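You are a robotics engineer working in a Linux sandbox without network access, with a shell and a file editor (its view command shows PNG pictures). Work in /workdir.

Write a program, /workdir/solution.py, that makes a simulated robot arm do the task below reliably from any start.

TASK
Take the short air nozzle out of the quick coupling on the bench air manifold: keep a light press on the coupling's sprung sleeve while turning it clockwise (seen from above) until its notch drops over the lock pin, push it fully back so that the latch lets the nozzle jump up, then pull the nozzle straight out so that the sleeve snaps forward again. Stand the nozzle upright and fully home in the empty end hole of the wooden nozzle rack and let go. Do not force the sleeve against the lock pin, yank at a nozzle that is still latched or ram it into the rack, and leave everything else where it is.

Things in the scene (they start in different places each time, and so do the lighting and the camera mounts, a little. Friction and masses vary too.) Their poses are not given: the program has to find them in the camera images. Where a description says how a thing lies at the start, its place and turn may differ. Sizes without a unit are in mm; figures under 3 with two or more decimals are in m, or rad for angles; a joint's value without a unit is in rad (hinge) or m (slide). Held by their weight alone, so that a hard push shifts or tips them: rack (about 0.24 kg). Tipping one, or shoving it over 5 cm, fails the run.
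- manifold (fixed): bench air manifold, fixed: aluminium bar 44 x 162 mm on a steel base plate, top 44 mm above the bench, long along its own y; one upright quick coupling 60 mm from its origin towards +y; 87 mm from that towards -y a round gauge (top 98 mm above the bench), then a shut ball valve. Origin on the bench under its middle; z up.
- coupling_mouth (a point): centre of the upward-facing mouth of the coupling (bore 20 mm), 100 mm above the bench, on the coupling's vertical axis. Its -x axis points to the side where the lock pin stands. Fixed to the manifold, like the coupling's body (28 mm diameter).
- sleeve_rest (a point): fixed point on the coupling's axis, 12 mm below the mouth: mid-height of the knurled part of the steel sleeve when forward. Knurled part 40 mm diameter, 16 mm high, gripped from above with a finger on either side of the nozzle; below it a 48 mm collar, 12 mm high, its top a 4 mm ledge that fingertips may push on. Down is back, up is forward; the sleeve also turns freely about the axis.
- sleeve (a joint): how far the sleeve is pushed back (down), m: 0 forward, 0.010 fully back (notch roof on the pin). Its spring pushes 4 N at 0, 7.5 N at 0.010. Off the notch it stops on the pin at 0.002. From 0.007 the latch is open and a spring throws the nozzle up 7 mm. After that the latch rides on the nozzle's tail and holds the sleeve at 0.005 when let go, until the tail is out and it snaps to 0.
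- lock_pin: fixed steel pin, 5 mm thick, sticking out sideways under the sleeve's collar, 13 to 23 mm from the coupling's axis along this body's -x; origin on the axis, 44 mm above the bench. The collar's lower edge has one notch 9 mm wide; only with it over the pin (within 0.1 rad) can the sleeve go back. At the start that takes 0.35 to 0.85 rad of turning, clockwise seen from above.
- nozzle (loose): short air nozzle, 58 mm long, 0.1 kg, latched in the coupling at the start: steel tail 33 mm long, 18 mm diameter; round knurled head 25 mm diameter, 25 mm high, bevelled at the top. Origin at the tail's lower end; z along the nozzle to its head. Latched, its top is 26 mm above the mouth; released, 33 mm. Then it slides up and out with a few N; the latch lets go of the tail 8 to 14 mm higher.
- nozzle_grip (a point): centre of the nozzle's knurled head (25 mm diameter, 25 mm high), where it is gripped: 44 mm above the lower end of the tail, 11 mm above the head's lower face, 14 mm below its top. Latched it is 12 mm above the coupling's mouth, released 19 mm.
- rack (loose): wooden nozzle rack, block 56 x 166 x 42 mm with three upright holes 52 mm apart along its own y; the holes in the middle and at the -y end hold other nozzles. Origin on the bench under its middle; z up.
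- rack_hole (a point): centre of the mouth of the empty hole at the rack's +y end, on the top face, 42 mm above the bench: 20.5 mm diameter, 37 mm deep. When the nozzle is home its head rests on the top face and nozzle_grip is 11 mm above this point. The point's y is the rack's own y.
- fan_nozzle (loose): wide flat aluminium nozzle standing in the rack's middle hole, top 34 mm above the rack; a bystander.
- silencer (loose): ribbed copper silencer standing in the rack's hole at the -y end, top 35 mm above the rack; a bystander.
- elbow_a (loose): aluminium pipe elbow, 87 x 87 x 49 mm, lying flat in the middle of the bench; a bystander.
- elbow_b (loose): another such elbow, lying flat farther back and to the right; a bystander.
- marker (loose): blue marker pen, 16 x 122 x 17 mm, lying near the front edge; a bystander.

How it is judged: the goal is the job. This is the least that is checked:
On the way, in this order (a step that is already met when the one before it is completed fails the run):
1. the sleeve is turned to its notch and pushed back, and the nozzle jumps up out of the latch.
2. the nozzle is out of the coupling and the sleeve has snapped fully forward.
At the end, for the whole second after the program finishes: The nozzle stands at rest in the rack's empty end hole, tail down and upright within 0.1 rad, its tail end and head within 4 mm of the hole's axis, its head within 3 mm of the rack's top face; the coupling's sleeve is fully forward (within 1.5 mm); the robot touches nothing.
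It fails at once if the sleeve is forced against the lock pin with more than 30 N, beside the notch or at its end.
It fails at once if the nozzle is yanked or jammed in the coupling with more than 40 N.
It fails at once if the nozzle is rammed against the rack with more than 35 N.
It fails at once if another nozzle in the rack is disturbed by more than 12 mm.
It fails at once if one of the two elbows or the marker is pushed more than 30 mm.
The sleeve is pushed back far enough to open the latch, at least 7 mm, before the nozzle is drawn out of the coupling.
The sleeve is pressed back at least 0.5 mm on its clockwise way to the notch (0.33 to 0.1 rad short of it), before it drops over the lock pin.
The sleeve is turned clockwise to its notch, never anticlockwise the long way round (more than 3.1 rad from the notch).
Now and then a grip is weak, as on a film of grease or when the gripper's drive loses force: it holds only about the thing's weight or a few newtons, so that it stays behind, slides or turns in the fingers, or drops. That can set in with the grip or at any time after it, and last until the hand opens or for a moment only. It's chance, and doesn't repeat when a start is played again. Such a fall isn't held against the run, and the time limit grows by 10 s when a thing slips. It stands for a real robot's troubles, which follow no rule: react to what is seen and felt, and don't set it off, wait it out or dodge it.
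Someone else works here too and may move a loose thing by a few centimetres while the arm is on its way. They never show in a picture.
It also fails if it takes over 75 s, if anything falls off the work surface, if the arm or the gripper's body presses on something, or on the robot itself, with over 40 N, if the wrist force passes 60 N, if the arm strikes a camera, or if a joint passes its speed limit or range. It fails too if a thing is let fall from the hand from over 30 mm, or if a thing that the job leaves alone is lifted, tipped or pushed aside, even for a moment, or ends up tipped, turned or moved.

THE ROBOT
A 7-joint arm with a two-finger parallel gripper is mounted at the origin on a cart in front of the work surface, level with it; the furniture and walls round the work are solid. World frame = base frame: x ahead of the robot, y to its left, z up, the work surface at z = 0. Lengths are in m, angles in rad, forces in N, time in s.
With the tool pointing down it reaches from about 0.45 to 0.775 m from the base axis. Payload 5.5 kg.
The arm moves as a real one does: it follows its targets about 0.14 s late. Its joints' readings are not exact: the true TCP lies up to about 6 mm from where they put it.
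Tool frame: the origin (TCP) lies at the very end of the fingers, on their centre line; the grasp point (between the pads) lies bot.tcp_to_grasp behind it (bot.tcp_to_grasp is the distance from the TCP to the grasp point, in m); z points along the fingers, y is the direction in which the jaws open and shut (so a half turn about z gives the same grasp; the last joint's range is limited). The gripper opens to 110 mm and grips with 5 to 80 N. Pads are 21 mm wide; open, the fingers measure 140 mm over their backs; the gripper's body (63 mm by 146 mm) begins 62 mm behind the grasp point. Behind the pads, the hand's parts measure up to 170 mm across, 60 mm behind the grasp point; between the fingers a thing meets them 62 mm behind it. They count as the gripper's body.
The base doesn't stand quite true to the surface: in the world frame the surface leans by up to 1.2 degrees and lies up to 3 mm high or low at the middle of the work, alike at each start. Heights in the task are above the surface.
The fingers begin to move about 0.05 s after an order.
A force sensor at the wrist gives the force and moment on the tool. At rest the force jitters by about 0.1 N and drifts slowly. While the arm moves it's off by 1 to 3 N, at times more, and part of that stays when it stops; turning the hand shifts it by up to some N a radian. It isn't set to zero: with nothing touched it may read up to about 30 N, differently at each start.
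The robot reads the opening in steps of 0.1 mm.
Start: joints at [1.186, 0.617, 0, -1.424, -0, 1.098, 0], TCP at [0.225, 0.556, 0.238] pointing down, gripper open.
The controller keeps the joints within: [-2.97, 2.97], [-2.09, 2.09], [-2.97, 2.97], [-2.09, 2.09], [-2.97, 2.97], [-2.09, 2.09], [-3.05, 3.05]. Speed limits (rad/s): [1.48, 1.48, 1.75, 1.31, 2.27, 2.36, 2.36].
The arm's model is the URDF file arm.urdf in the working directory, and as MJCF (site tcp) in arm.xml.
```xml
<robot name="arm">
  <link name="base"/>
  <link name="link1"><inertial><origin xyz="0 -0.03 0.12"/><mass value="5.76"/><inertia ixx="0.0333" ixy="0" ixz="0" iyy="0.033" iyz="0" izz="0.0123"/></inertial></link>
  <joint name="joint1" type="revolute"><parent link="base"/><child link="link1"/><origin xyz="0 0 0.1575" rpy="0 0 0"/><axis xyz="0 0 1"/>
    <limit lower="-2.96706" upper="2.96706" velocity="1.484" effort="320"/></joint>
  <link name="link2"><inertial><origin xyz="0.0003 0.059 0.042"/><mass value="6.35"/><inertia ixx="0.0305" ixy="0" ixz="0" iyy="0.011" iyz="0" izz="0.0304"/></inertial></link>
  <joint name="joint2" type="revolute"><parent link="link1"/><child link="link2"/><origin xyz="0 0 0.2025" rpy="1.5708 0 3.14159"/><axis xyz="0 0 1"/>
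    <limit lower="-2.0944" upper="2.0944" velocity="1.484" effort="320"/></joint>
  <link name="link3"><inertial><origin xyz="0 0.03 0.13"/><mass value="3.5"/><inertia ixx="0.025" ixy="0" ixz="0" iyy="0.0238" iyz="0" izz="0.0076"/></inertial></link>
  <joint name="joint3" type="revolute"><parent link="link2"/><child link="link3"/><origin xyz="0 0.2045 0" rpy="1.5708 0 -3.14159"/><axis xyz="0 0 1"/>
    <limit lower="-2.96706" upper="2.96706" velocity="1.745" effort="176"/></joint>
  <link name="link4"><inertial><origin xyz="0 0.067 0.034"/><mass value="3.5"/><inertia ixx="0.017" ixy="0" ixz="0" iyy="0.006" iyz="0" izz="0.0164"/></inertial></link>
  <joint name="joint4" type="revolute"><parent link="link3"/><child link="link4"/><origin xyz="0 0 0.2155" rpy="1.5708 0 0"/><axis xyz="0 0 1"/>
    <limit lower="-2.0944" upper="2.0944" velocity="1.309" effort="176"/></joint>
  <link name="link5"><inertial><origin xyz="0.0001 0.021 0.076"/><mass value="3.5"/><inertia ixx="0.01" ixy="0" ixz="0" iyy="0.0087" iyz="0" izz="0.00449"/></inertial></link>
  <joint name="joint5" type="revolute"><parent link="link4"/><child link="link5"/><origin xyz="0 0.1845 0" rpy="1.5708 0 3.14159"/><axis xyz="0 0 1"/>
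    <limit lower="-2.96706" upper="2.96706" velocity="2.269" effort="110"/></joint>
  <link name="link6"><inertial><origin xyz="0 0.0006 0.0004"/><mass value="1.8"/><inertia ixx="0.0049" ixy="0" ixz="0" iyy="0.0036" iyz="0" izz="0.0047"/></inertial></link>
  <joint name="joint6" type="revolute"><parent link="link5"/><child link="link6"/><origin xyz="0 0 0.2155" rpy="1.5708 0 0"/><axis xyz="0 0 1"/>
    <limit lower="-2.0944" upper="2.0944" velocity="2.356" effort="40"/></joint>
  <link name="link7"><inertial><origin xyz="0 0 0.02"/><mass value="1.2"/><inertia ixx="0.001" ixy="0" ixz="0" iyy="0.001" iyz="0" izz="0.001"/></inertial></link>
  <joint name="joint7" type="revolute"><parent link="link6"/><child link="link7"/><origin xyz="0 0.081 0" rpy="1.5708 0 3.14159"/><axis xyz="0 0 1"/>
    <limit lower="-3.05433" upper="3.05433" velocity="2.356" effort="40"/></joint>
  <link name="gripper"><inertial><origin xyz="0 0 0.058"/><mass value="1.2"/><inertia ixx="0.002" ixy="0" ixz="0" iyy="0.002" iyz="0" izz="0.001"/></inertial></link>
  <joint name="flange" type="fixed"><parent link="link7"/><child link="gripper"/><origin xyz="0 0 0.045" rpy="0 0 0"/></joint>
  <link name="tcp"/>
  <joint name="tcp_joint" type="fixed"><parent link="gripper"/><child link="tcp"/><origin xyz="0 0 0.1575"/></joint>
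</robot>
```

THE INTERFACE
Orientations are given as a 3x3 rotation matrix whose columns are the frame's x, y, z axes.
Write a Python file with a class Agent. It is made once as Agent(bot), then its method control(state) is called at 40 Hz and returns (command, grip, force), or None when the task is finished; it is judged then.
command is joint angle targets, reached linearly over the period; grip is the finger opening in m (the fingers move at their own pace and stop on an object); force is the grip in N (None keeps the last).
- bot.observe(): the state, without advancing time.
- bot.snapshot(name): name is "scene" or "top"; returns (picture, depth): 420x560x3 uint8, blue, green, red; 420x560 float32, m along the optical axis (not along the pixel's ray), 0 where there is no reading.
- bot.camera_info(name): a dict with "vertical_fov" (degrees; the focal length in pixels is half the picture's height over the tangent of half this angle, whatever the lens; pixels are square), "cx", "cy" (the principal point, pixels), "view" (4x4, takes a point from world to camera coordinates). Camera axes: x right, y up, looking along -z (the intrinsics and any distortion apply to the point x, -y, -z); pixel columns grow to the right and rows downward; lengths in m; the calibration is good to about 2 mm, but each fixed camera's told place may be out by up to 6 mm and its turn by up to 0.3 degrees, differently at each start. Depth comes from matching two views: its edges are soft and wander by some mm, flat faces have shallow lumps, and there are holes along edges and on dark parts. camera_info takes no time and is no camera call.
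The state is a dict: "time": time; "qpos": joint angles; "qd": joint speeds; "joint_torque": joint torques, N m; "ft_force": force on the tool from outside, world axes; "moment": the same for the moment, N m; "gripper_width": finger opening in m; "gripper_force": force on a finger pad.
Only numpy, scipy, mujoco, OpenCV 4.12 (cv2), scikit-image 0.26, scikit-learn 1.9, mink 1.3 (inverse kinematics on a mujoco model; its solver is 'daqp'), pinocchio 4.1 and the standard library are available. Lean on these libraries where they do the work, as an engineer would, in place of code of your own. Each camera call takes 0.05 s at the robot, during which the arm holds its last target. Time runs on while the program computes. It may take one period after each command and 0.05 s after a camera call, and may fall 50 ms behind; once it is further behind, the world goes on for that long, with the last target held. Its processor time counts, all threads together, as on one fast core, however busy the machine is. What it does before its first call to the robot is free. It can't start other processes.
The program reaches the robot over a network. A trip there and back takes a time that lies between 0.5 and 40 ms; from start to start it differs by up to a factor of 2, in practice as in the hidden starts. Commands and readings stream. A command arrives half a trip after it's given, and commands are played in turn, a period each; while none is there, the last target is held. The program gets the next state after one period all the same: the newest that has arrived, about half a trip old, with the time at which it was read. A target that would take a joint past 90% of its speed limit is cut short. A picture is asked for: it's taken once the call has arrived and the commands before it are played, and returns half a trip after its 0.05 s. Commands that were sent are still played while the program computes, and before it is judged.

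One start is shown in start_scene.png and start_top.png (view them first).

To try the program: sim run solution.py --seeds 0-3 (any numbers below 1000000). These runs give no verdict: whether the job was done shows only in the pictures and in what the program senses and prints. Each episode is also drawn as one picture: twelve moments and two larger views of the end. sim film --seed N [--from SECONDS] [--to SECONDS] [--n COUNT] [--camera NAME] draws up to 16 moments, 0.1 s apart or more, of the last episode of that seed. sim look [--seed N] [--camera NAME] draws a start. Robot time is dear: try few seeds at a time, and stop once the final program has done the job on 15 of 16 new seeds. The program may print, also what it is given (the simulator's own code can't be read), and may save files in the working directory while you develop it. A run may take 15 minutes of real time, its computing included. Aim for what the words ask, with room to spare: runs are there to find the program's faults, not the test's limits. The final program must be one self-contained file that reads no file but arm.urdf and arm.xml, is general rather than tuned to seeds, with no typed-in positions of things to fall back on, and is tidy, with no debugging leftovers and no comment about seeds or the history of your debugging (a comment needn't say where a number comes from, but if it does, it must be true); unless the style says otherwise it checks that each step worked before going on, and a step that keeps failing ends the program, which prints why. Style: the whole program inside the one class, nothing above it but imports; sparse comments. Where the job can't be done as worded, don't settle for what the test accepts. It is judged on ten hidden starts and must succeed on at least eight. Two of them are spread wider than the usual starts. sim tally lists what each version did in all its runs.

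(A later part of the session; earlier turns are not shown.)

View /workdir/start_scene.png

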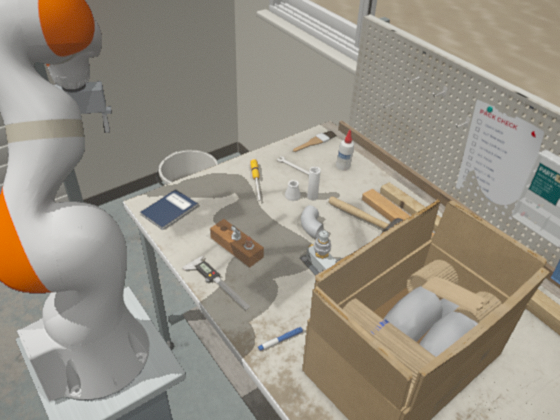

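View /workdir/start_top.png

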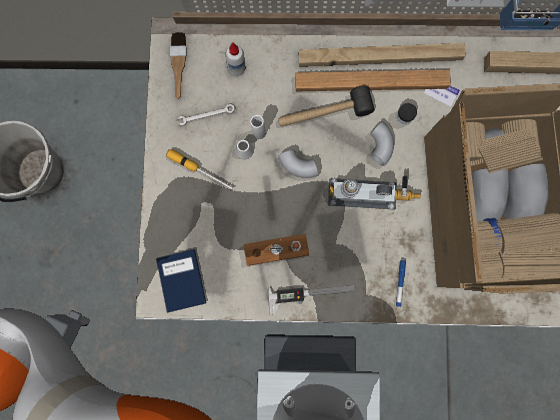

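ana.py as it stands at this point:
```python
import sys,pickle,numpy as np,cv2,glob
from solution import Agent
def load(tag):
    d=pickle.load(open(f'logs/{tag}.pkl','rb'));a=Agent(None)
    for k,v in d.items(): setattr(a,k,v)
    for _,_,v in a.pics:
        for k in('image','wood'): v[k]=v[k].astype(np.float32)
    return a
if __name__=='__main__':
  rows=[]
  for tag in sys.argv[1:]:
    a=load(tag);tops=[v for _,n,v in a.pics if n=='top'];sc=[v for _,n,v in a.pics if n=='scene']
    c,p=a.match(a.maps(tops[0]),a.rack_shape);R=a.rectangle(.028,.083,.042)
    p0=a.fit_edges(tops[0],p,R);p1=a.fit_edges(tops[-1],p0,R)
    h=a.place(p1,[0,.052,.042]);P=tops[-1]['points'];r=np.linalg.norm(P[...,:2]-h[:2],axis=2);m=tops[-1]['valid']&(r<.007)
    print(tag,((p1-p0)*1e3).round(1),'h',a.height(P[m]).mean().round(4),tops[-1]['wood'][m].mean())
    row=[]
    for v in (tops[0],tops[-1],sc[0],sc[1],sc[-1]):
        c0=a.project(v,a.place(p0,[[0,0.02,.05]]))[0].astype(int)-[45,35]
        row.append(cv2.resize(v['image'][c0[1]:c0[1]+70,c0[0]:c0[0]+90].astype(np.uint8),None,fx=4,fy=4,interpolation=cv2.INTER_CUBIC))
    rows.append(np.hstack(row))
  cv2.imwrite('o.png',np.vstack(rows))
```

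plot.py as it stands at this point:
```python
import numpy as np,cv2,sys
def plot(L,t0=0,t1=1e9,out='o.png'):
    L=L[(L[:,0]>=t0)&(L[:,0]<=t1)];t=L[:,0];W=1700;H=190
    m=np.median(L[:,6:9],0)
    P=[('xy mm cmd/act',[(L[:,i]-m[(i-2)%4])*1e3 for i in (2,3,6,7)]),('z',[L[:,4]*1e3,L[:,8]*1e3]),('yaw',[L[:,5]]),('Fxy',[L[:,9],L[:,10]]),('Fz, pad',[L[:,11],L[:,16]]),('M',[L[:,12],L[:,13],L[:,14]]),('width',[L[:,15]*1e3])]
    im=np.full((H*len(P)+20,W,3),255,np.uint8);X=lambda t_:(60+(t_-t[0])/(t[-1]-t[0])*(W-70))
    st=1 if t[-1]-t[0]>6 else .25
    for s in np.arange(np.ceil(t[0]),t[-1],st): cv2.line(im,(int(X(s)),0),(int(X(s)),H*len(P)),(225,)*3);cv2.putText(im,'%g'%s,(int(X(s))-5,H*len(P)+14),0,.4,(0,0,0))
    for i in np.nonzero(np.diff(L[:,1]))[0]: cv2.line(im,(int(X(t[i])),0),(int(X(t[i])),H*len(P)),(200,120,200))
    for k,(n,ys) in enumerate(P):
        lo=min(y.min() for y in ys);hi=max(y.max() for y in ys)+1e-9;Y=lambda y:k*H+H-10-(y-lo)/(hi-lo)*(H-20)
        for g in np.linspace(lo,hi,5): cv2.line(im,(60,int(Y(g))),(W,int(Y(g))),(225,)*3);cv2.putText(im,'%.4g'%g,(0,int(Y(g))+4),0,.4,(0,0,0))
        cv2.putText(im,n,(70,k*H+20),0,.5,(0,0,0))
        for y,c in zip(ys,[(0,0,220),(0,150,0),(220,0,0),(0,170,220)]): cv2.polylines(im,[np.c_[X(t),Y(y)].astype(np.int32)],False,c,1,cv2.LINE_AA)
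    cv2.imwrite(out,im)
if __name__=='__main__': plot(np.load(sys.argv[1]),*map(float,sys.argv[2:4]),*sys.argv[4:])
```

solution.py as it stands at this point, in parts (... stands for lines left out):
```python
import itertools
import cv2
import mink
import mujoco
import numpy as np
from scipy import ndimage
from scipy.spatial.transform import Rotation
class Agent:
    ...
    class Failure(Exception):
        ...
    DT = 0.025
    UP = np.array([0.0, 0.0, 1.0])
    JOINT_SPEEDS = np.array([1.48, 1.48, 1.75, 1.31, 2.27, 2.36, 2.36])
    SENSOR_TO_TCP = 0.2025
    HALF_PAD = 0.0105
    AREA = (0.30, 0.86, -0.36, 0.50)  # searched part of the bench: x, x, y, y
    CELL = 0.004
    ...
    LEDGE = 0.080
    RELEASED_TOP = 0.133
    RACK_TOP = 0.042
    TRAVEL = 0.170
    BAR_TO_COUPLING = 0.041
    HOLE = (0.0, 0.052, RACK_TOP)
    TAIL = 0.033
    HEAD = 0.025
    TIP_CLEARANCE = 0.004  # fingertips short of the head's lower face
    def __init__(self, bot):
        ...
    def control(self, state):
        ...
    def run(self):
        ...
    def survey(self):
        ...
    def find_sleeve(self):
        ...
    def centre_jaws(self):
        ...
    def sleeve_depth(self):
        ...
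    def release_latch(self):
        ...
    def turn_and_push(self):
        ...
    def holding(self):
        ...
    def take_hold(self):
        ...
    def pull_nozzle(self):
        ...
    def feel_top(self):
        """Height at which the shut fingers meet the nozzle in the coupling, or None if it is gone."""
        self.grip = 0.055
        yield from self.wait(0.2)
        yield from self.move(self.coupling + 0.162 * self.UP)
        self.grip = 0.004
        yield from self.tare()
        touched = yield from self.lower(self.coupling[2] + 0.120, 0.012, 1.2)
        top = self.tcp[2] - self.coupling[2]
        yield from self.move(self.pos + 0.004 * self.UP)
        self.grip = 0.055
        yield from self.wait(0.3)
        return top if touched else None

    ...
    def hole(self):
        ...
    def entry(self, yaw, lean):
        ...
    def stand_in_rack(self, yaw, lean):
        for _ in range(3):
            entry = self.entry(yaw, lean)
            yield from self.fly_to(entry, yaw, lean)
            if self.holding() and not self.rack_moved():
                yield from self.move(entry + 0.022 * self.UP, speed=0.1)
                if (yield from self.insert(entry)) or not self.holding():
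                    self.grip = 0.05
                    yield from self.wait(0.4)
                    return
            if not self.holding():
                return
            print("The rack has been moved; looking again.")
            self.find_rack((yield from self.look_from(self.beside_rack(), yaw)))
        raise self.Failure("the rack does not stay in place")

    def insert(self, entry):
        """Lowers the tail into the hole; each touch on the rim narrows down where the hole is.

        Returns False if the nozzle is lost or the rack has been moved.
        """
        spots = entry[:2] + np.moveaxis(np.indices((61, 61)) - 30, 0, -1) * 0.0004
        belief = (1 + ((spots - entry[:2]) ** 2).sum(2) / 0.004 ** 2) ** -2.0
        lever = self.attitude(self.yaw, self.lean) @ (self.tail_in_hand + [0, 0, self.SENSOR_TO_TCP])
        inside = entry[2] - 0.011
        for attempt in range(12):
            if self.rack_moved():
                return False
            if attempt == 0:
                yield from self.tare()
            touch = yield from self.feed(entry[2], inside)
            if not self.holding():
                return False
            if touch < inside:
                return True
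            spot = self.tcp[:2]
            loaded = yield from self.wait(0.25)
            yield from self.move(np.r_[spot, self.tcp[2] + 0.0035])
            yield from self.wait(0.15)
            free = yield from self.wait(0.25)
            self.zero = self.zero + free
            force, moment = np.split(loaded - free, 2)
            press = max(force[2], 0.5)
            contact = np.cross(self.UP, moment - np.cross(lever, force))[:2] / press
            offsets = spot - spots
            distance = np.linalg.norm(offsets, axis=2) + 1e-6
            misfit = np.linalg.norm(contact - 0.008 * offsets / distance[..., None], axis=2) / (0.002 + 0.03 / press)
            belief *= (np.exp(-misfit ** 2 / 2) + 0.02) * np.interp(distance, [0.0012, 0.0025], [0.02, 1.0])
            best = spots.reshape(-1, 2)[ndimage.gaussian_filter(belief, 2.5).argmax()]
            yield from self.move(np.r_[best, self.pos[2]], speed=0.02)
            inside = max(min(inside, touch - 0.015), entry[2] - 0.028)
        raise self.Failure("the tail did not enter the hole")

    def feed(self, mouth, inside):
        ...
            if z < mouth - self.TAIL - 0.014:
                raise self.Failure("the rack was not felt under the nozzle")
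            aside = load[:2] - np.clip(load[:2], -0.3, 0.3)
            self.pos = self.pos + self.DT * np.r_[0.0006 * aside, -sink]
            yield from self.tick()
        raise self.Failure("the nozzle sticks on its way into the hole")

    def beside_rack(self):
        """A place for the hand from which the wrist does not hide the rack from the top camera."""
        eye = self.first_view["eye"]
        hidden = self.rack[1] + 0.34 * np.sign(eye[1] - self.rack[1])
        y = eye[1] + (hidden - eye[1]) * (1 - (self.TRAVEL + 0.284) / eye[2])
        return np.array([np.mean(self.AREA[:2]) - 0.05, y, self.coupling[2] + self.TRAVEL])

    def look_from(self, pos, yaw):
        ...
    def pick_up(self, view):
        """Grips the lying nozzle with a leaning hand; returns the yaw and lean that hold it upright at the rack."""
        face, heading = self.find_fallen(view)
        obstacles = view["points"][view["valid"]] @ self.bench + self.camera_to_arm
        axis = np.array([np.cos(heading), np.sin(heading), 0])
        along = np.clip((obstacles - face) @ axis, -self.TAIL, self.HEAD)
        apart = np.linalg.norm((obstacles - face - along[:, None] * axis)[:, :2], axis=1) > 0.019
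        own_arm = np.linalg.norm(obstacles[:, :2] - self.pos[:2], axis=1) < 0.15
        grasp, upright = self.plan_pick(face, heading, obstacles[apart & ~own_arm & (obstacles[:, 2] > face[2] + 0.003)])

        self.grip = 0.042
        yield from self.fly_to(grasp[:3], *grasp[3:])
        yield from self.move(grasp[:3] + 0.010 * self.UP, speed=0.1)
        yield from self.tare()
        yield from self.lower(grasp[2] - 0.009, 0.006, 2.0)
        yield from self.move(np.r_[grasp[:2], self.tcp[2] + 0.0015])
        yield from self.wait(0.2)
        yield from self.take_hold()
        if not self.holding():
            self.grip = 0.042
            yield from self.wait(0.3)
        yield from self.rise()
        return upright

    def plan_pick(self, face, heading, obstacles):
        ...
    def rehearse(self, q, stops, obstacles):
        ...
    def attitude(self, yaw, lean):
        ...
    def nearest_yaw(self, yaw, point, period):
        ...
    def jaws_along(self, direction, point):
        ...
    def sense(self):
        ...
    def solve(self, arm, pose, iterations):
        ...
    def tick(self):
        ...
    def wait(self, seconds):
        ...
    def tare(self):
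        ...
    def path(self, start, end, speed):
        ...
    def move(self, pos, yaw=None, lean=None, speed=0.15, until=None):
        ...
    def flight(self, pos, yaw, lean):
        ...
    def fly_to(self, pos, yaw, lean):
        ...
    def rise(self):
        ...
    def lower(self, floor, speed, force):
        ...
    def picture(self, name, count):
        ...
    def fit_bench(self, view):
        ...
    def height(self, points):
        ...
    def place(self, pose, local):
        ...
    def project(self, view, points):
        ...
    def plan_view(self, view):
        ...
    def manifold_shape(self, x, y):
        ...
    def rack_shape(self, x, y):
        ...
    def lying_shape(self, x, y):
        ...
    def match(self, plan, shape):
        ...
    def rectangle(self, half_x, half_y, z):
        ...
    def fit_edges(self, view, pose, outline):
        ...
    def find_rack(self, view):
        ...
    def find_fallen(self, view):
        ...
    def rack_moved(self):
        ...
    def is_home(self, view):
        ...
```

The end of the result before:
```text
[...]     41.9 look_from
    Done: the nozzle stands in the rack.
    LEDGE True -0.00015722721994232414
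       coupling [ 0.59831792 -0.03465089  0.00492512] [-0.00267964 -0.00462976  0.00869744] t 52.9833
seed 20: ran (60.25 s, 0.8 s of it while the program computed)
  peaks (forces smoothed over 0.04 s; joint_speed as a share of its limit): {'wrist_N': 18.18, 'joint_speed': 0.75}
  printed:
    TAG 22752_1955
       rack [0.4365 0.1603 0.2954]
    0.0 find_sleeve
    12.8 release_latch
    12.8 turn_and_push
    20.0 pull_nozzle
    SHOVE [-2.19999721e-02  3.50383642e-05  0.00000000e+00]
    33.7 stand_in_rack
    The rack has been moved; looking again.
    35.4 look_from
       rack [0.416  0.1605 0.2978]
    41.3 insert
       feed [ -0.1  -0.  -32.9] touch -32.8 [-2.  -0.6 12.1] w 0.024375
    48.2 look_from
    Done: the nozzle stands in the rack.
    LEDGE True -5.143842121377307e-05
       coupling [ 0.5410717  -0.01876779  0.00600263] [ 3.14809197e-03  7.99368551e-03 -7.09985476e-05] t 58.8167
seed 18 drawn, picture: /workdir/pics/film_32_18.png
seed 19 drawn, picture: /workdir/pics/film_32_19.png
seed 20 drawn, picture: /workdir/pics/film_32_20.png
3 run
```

```bash
cd /workdir; cat > chk.py <<'E'
from ana import *
from scipy import ndimage
for f in sorted(glob.glob('logs/%s*.pkl'%(sys.argv[1] if len(sys.argv)>1 else ''))):
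    tag=f[5:-4];a=load(tag);tops=[v for _,n,v in a.pics if n=='top'];L=np.load(f'logs/{tag}.npy')
    F=np.linalg.norm(L[:,9:12],axis=1);F[L[:,0]<4]=0;i=F.argmax()
    v0,v1=tops[0],tops[-1]
    m=(abs(v0['image']-v1['image']).max(2)>25)&v0['valid']&v1['valid']
    m=ndimage.binary_opening(ndimage.binary_closing(m),np.ones((2,2)));l,n=ndimage.label(m)
    b=[(int((l==k).sum()),v1['points'][l==k].mean(0)[:2].astype(float).round(2).tolist()) for k in range(1,n+1) if (l==k).sum()>12]
    print(tag,'peak %.1f at %.1f z %.3f'%(F[i],L[i,0],L[i,8]),'Mz %.2f'%abs(L[(L[:,0]>10)&(L[:,0]<19),14]).max(),'cpl',a.coupling[:2].round(2),'hole',a.hole()[:2].round(2),b if len(b)<7 else len(b))
E
python chk.py 22[4-9]
```

```text
22422_1635 peak 14.9 at 5.1 z 0.093 Mz 0.19 cpl [0.56 0.01] hole [0.49 0.19] [(109, [0.56, 0.01]), (159, [0.53, 0.13])]
22422_1637 peak 14.5 at 5.0 z 0.092 Mz 0.24 cpl [0.51 0.02] hole [0.53 0.34] [(171, [0.56, 0.2]), (119, [0.51, 0.02])]
22422_1638 peak 13.7 at 17.2 z 0.077 Mz 0.12 cpl [0.48 0.2 ] hole [ 0.49 -0.08] [(191, [0.51, 0.04]), (97, [0.48, 0.2])]
22422_1640 peak 16.6 at 5.3 z 0.094 Mz 0.13 cpl [ 0.56 -0.05] hole [0.42 0.15] [(130, [0.56, -0.05]), (187, [0.51, 0.11])]
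22583_1829 peak 17.0 at 5.2 z 0.094 Mz 0.13 cpl [ 0.56 -0.05] hole [0.42 0.15] [(126, [0.56, -0.05]), (196, [0.49, 0.1])]
22583_1830 peak 13.8 at 17.0 z 0.076 Mz 0.13 cpl [0.48 0.2 ] hole [ 0.49 -0.08] [(101, [0.49, -0.07]), (99, [0.48, 0.2]), (17, [0.49, -0.17])]
22583_1833 peak 13.6 at 5.3 z 0.093 Mz 0.11 cpl [ 0.59 -0.03] hole [0.54 0.25] [(107, [0.59, -0.03]), (98, [0.54, 0.24])]
22583_1835 peak 14.1 at 8.4 z 0.095 Mz 0.15 cpl [0.48 0.25] hole [ 0.5  -0.11] [(100, [0.49, -0.11]), (114, [0.48, 0.25])]
22752_1953 peak 25.7 at 50.1 z 0.052 Mz 0.12 cpl [0.55 0.05] hole [0.41 0.2 ] [(109, [0.55, 0.05]), (16, [0.53, 0.06]), (1586, [0.43, 0.15])]
22752_1954 peak 30.0 at 21.9 z 0.027 Mz 0.13 cpl [ 0.6  -0.03] hole [0.52 0.14] [(98, [0.6, -0.03]), (1534, [0.51, 0.1])]
22752_1955 peak 22.5 at 47.8 z 0.052 Mz 0.14 cpl [ 0.54 -0.02] hole [0.4  0.22] [(65, [0.59, 0.09]), (111, [0.54, -0.03]), (2399, [0.44, 0.18])]
```

```bash
cd /workdir; python plot.py logs/22752_1953.npy 49 50.8 o.png; python - <<'E'
from ana import *
r=[]
for tag in ('22752_1955','22583_1830'):
    a=load(tag);tops=[v for _,n,v in a.pics if n=='top']
    r.append(np.hstack([cv2.resize(v['image'][150:300,200:440].astype(np.uint8),None,fx=3.5,fy=3.5) for v in (tops[0],tops[-1])]))
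cv2.imwrite('o2.png',np.vstack(r))
E
```

View /workdir/o.png

View /workdir/o2.png

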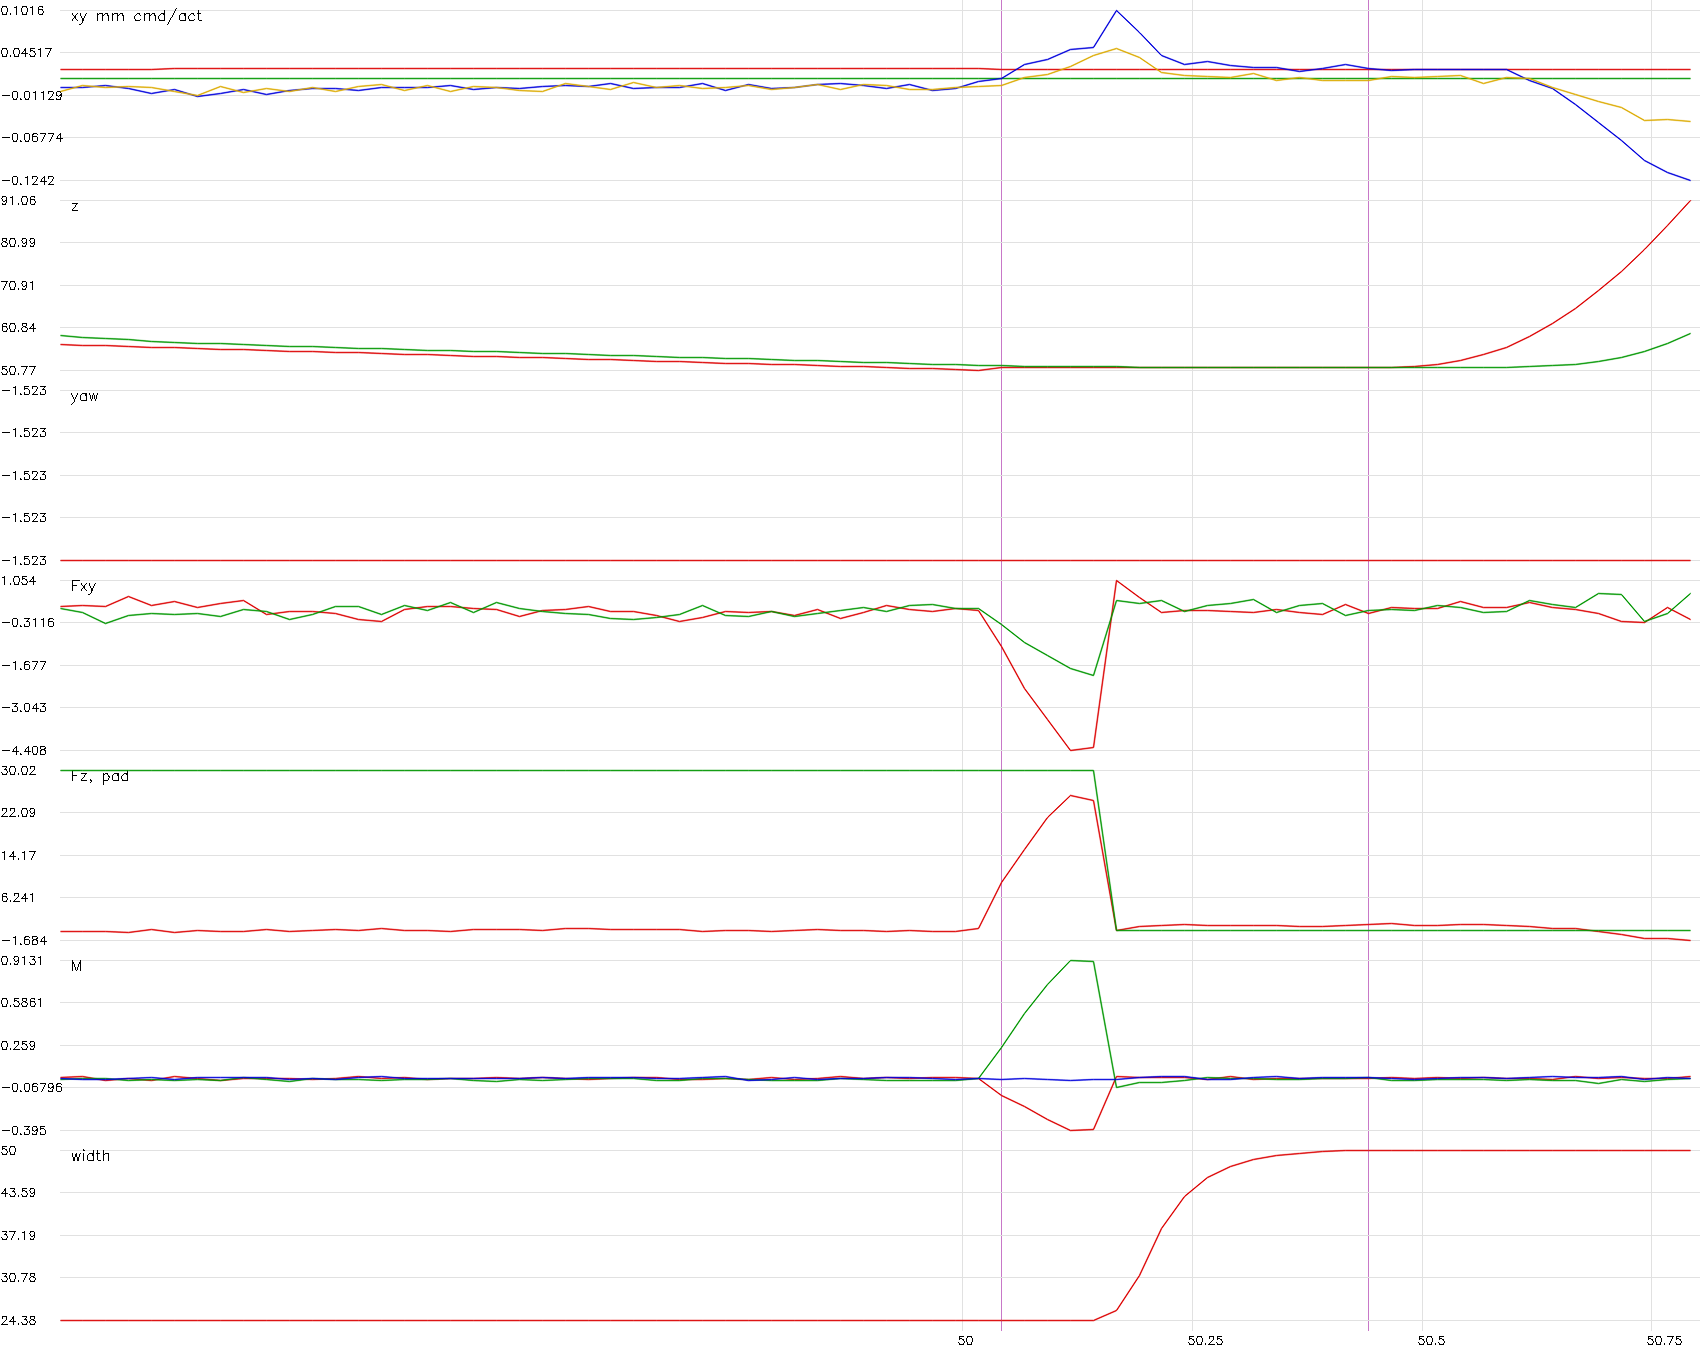

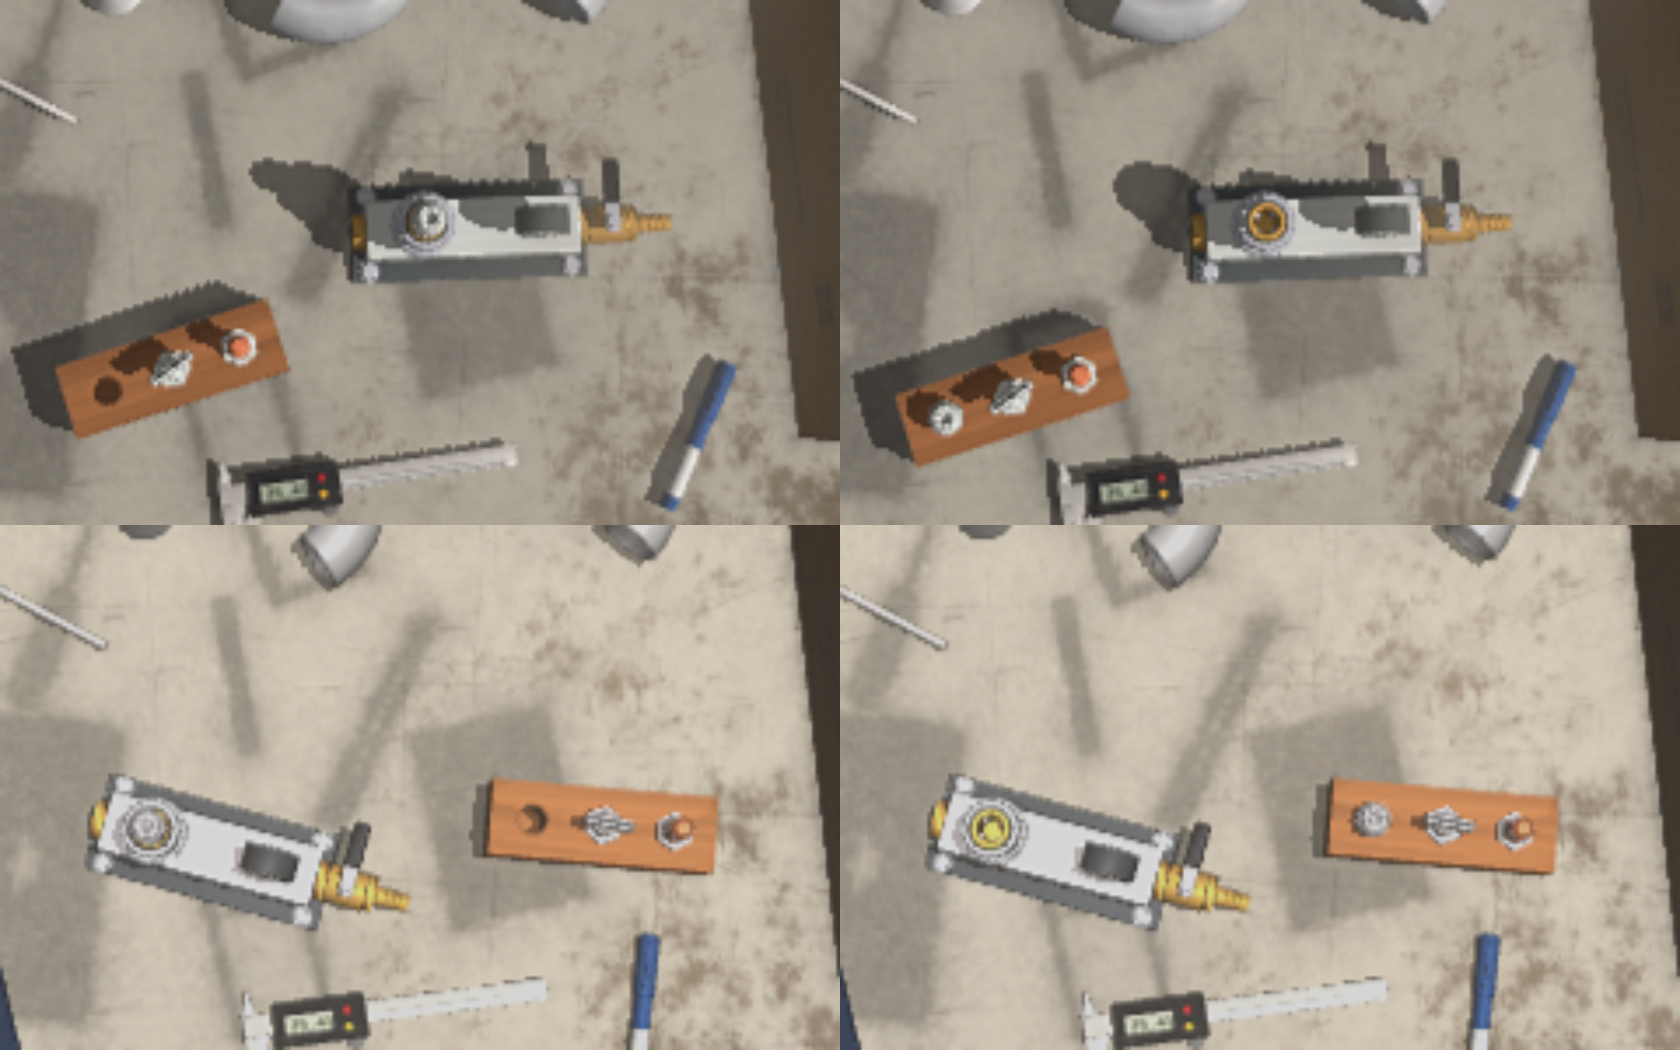

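```bash
cd /workdir; python - <<'E'
s=open('solution.py').read()
def rep(a,b):
    global s
    assert a in s,a
    s=s.replace(a,b)
a=s.index("    def feed(");b=s.index("    def beside_rack")
s=s[:a]+'''    def feed(self, floor, inside):
        """Goes down, yielding sideways, until something resists; returns the height where that began.

        It is slow all the way, as the nozzle may have slid in the fingers. Above `inside` a touch
        is on the rim, and is pressed until its place can be read from the wrist's load.
        """
        load, touch, pressed = np.zeros(3), None, 0.0
        for _ in range(800):
            load += 0.4 * (self.load[:3] - load)
            z, sink = self.tcp[2], 0.0045
            if not self.holding():
                return z
            if z < floor:
                raise self.Failure("the rack was not felt under the nozzle")
            if load[2] < 1.2:
                touch, pressed = None, 0.0
            elif touch is None:
                touch, self.pos = z, np.r_[self.pos[:2], z - 0.0001]
            elif touch < inside:
                if load[2] > 4.0:
                    return touch
            else:
                pressed += self.DT
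                if (load[2] > 11.0 and pressed > 0.25) or z < touch - 0.003:
                    return touch
                sink = 0.00015 * (15.0 - load[2])
            aside = load[:2] - np.clip(load[:2], -0.3, 0.3)
            self.pos = self.pos + self.DT * np.r_[0.0006 * aside, -sink]
            yield from self.tick()
        raise self.Failure("the nozzle sticks on its way into the hole")

'''+s[b:]
rep("self.feed(entry[2], inside)","self.feed(entry[2] - self.TAIL - 0.014, inside)")
rep("self.move(self.coupling + 0.162 * self.UP)","self.move(self.coupling + 0.156 * self.UP)")
rep("self.lower(self.coupling[2] + 0.120, 0.012, 1.2)","self.lower(self.coupling[2] + 0.122, 0.006, 1.2)")
rep("self.lower(grasp[2] - 0.009, 0.006, 2.0)","self.lower(grasp[2] - 0.009, 0.005, 2.0)")
rep("for attempt in range(12):","for attempt in range(6):")
rep('''        raise self.Failure("the tail did not enter the hole")
''','''        return False
''')
rep("Returns False if the nozzle is lost or the rack has been moved.","Returns False if the nozzle is lost, the rack has been moved or the hole is not found.")
rep("The rack has been moved; looking again.","The hole is not where it was seen; looking again.")
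rep("the rack does not stay in place","the tail does not find the hole")
open('solution.py','w').write(s)
s=open('mkdev.py').read().replace("(t-mouth)","(t-mouth-.047)")
open('mkdev.py','w').write(s)
E
cat > off.txt <<'E'

class Agent(Agent):
    # test only: a wrong hole position
    def insert(self,entry):
        a=np.random.default_rng().uniform(0,6.28);d=.005*np.array([np.cos(a),np.sin(a),0]);print('OFFSET',d*1e3)
        yield from self.move(self.pos+d)
        return (yield from super().insert(entry+d))
E
python mkdev.py off.txt; sim run dev.py --seeds 21-24; python chk.py | tail -4
```

```text
seed 21: ran (49.13 s, 0.64 s of it while the program computed)
  peaks (forces smoothed over 0.04 s; joint_speed as a share of its limit): {'wrist_N': 12.89, 'joint_speed': 0.74}
  printed:
    TAG 22908_2083
       rack [ 0.5943 -0.127  -0.2354]
    0.0 find_sleeve
    11.0 release_latch
    11.0 turn_and_push
    18.1 pull_nozzle
    22.2 stand_in_rack
    24.7 insert
    OFFSET [-4.32885216 -2.50220682  0.        ]
       feed [-4.3 -2.5  0.6] touch 1.0 [-1.   0.4 11.5] w 0.024375
       feed [-1.  -1.2 -2. ] touch -0.6 [ 0.5  1.3 11.6] w 0.024375
       feed [  0.9   1.1 -31.9] touch -31.9 [-2.5  0.4  9.3] w 0.024375
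    43.7 look_from
    Done: the nozzle stands in the rack.
       coupling [0.49671289 0.16800762 0.00303959] [-0.0044011  -0.00308991 -0.00360579] t 47.375
seed 22: ran (64.96 s, 0.57 s of it while the program computed)
  peaks (forces smoothed over 0.04 s; joint_speed as a share of its limit): {'wrist_N': 12.79, 'joint_speed': 0.75}
  printed:
    TAG 22908_2087
       rack [0.5542 0.2325 0.2005]
    0.0 find_sleeve
    11.8 release_latch
    11.8 turn_and_push
    18.1 pull_nozzle
    The nozzle did not come out; feeling for it again.
    22.8 feel_top
    32.3 stand_in_rack
    35.2 insert
    OFFSET [-1.5851466  -4.74207868  0.        ]
       feed [-1.6 -4.5  0.1] touch 0.5 [-1.4  0.6 11.6] w 0.024375
       feed [-1.4 -0.2 -3.3] touch -0.3 [-0.2  1.3  7.3] w 0.024375
       feed [-1.2 -0.2 -3.6] touch -0.5 [-0.6  1.2 -0.7] w 0.024375
       feed [ -3.2   0.1 -32.5] touch -32.4 [-1.5 -0.6  7.2] w 0.024375
    60.4 look_from
    Done: the nozzle stands in the rack.
       coupling [ 0.53440597 -0.0495798   0.00421068] [ 0.003013    0.00311764 -0.00081686] t 63.275
seed 23: ran (49.24 s, 0.54 s of it while the program computed)
  peaks (forces smoothed over 0.04 s; joint_speed as a share of its limit): {'wrist_N': 14.25, 'joint_speed': 0.74}
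  printed:
    TAG 22908_2089
       rack [ 0.5208 -0.0547 -0.1777]
    0.0 find_sleeve
    11.3 release_latch
    11.3 turn_and_push
    18.4 pull_nozzle
    22.4 stand_in_rack
    24.8 insert
    OFFSET [-4.9086891   0.95119467  0.        ]
       feed [-4.9  1.  -0.2] touch 0.1 [-0.7  0.2 11.4] w 0.024375
       feed [-2.5  2.6 -0.6] touch -0.0 [-0.9 -0.1 11.4] w 0.024375
       feed [  1.    1.2 -32.9] touch -32.9 [-1.8 -0.7 10.2] w 0.024375
    44.2 look_from
    Done: the nozzle stands in the rack.
       coupling [0.46086762 0.22583035 0.00459309] [-0.00203565  0.00448311  0.00123113] t 47.575
seed 24: ran (52.18 s, 0.57 s of it while the program computed)
  peaks (forces smoothed over 0.04 s; joint_speed as a share of its limit): {'wrist_N': 13.61, 'joint_speed': 0.74}
  printed:
    TAG 22908_2086
       rack [ 0.5502  0.2433 -0.2462]
    0.0 find_sleeve
    12.0 release_latch
    12.0 turn_and_push
    18.8 pull_nozzle
    23.0 stand_in_rack
    25.7 insert
    OFFSET [4.99433233 0.23800114 0.        ]
       feed [ 4.9  0.4 -0.3] touch 0.0 [-1.3  0.1 11.7] w 0.024375
       feed [ 3.8  2.8 -0.8] touch -0.2 [-0.9 -0.3 11.5] w 0.024375
       feed [ 1.3  3.8 -3.1] touch -1.8 [-1.5 -1.6 11.4] w 0.024375
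       feed [  0.1   1.4 -33. ] touch -33.0 [-2.2 -1.1  8.2] w 0.024375
    47.6 look_from
    Done: the nozzle stands in the rack.
       coupling [0.48329741 0.00994274 0.00669136] [ 0.00637455 -0.00653956  0.00144744] t 50.5167
seed 21 drawn, picture: /workdir/pics/film_36_21.png
seed 22 drawn, picture: /workdir/pics/film_36_22.png
seed 23 drawn, picture: /workdir/pics/film_36_23.png
seed 24 drawn, picture: /workdir/pics/film_36_24.png
4 run
22908_2083 peak 15.1 at 43.3 z 0.050 Mz 0.13 cpl [0.5  0.17] hole [ 0.6  -0.08] [(107, [0.61, -0.07]), (125, [0.5, 0.18])]
22908_2086 peak 17.1 at 4.9 z 0.096 Mz 0.11 cpl [0.48 0.01] hole [0.57 0.29] [(108, [0.56, 0.29]), (116, [0.48, 0.02])]
22908_2087 peak 13.2 at 16.8 z 0.074 Mz 0.12 cpl [ 0.53 -0.05] hole [0.55 0.29] [(110, [0.54, 0.28]), (100, [0.53, -0.06])]
22908_2089 peak 17.5 at 43.9 z 0.051 Mz 0.28 cpl [0.46 0.23] hole [0.53 0.  ] [(194, [0.53, -0.01]), (114, [0.47, 0.22])]
```

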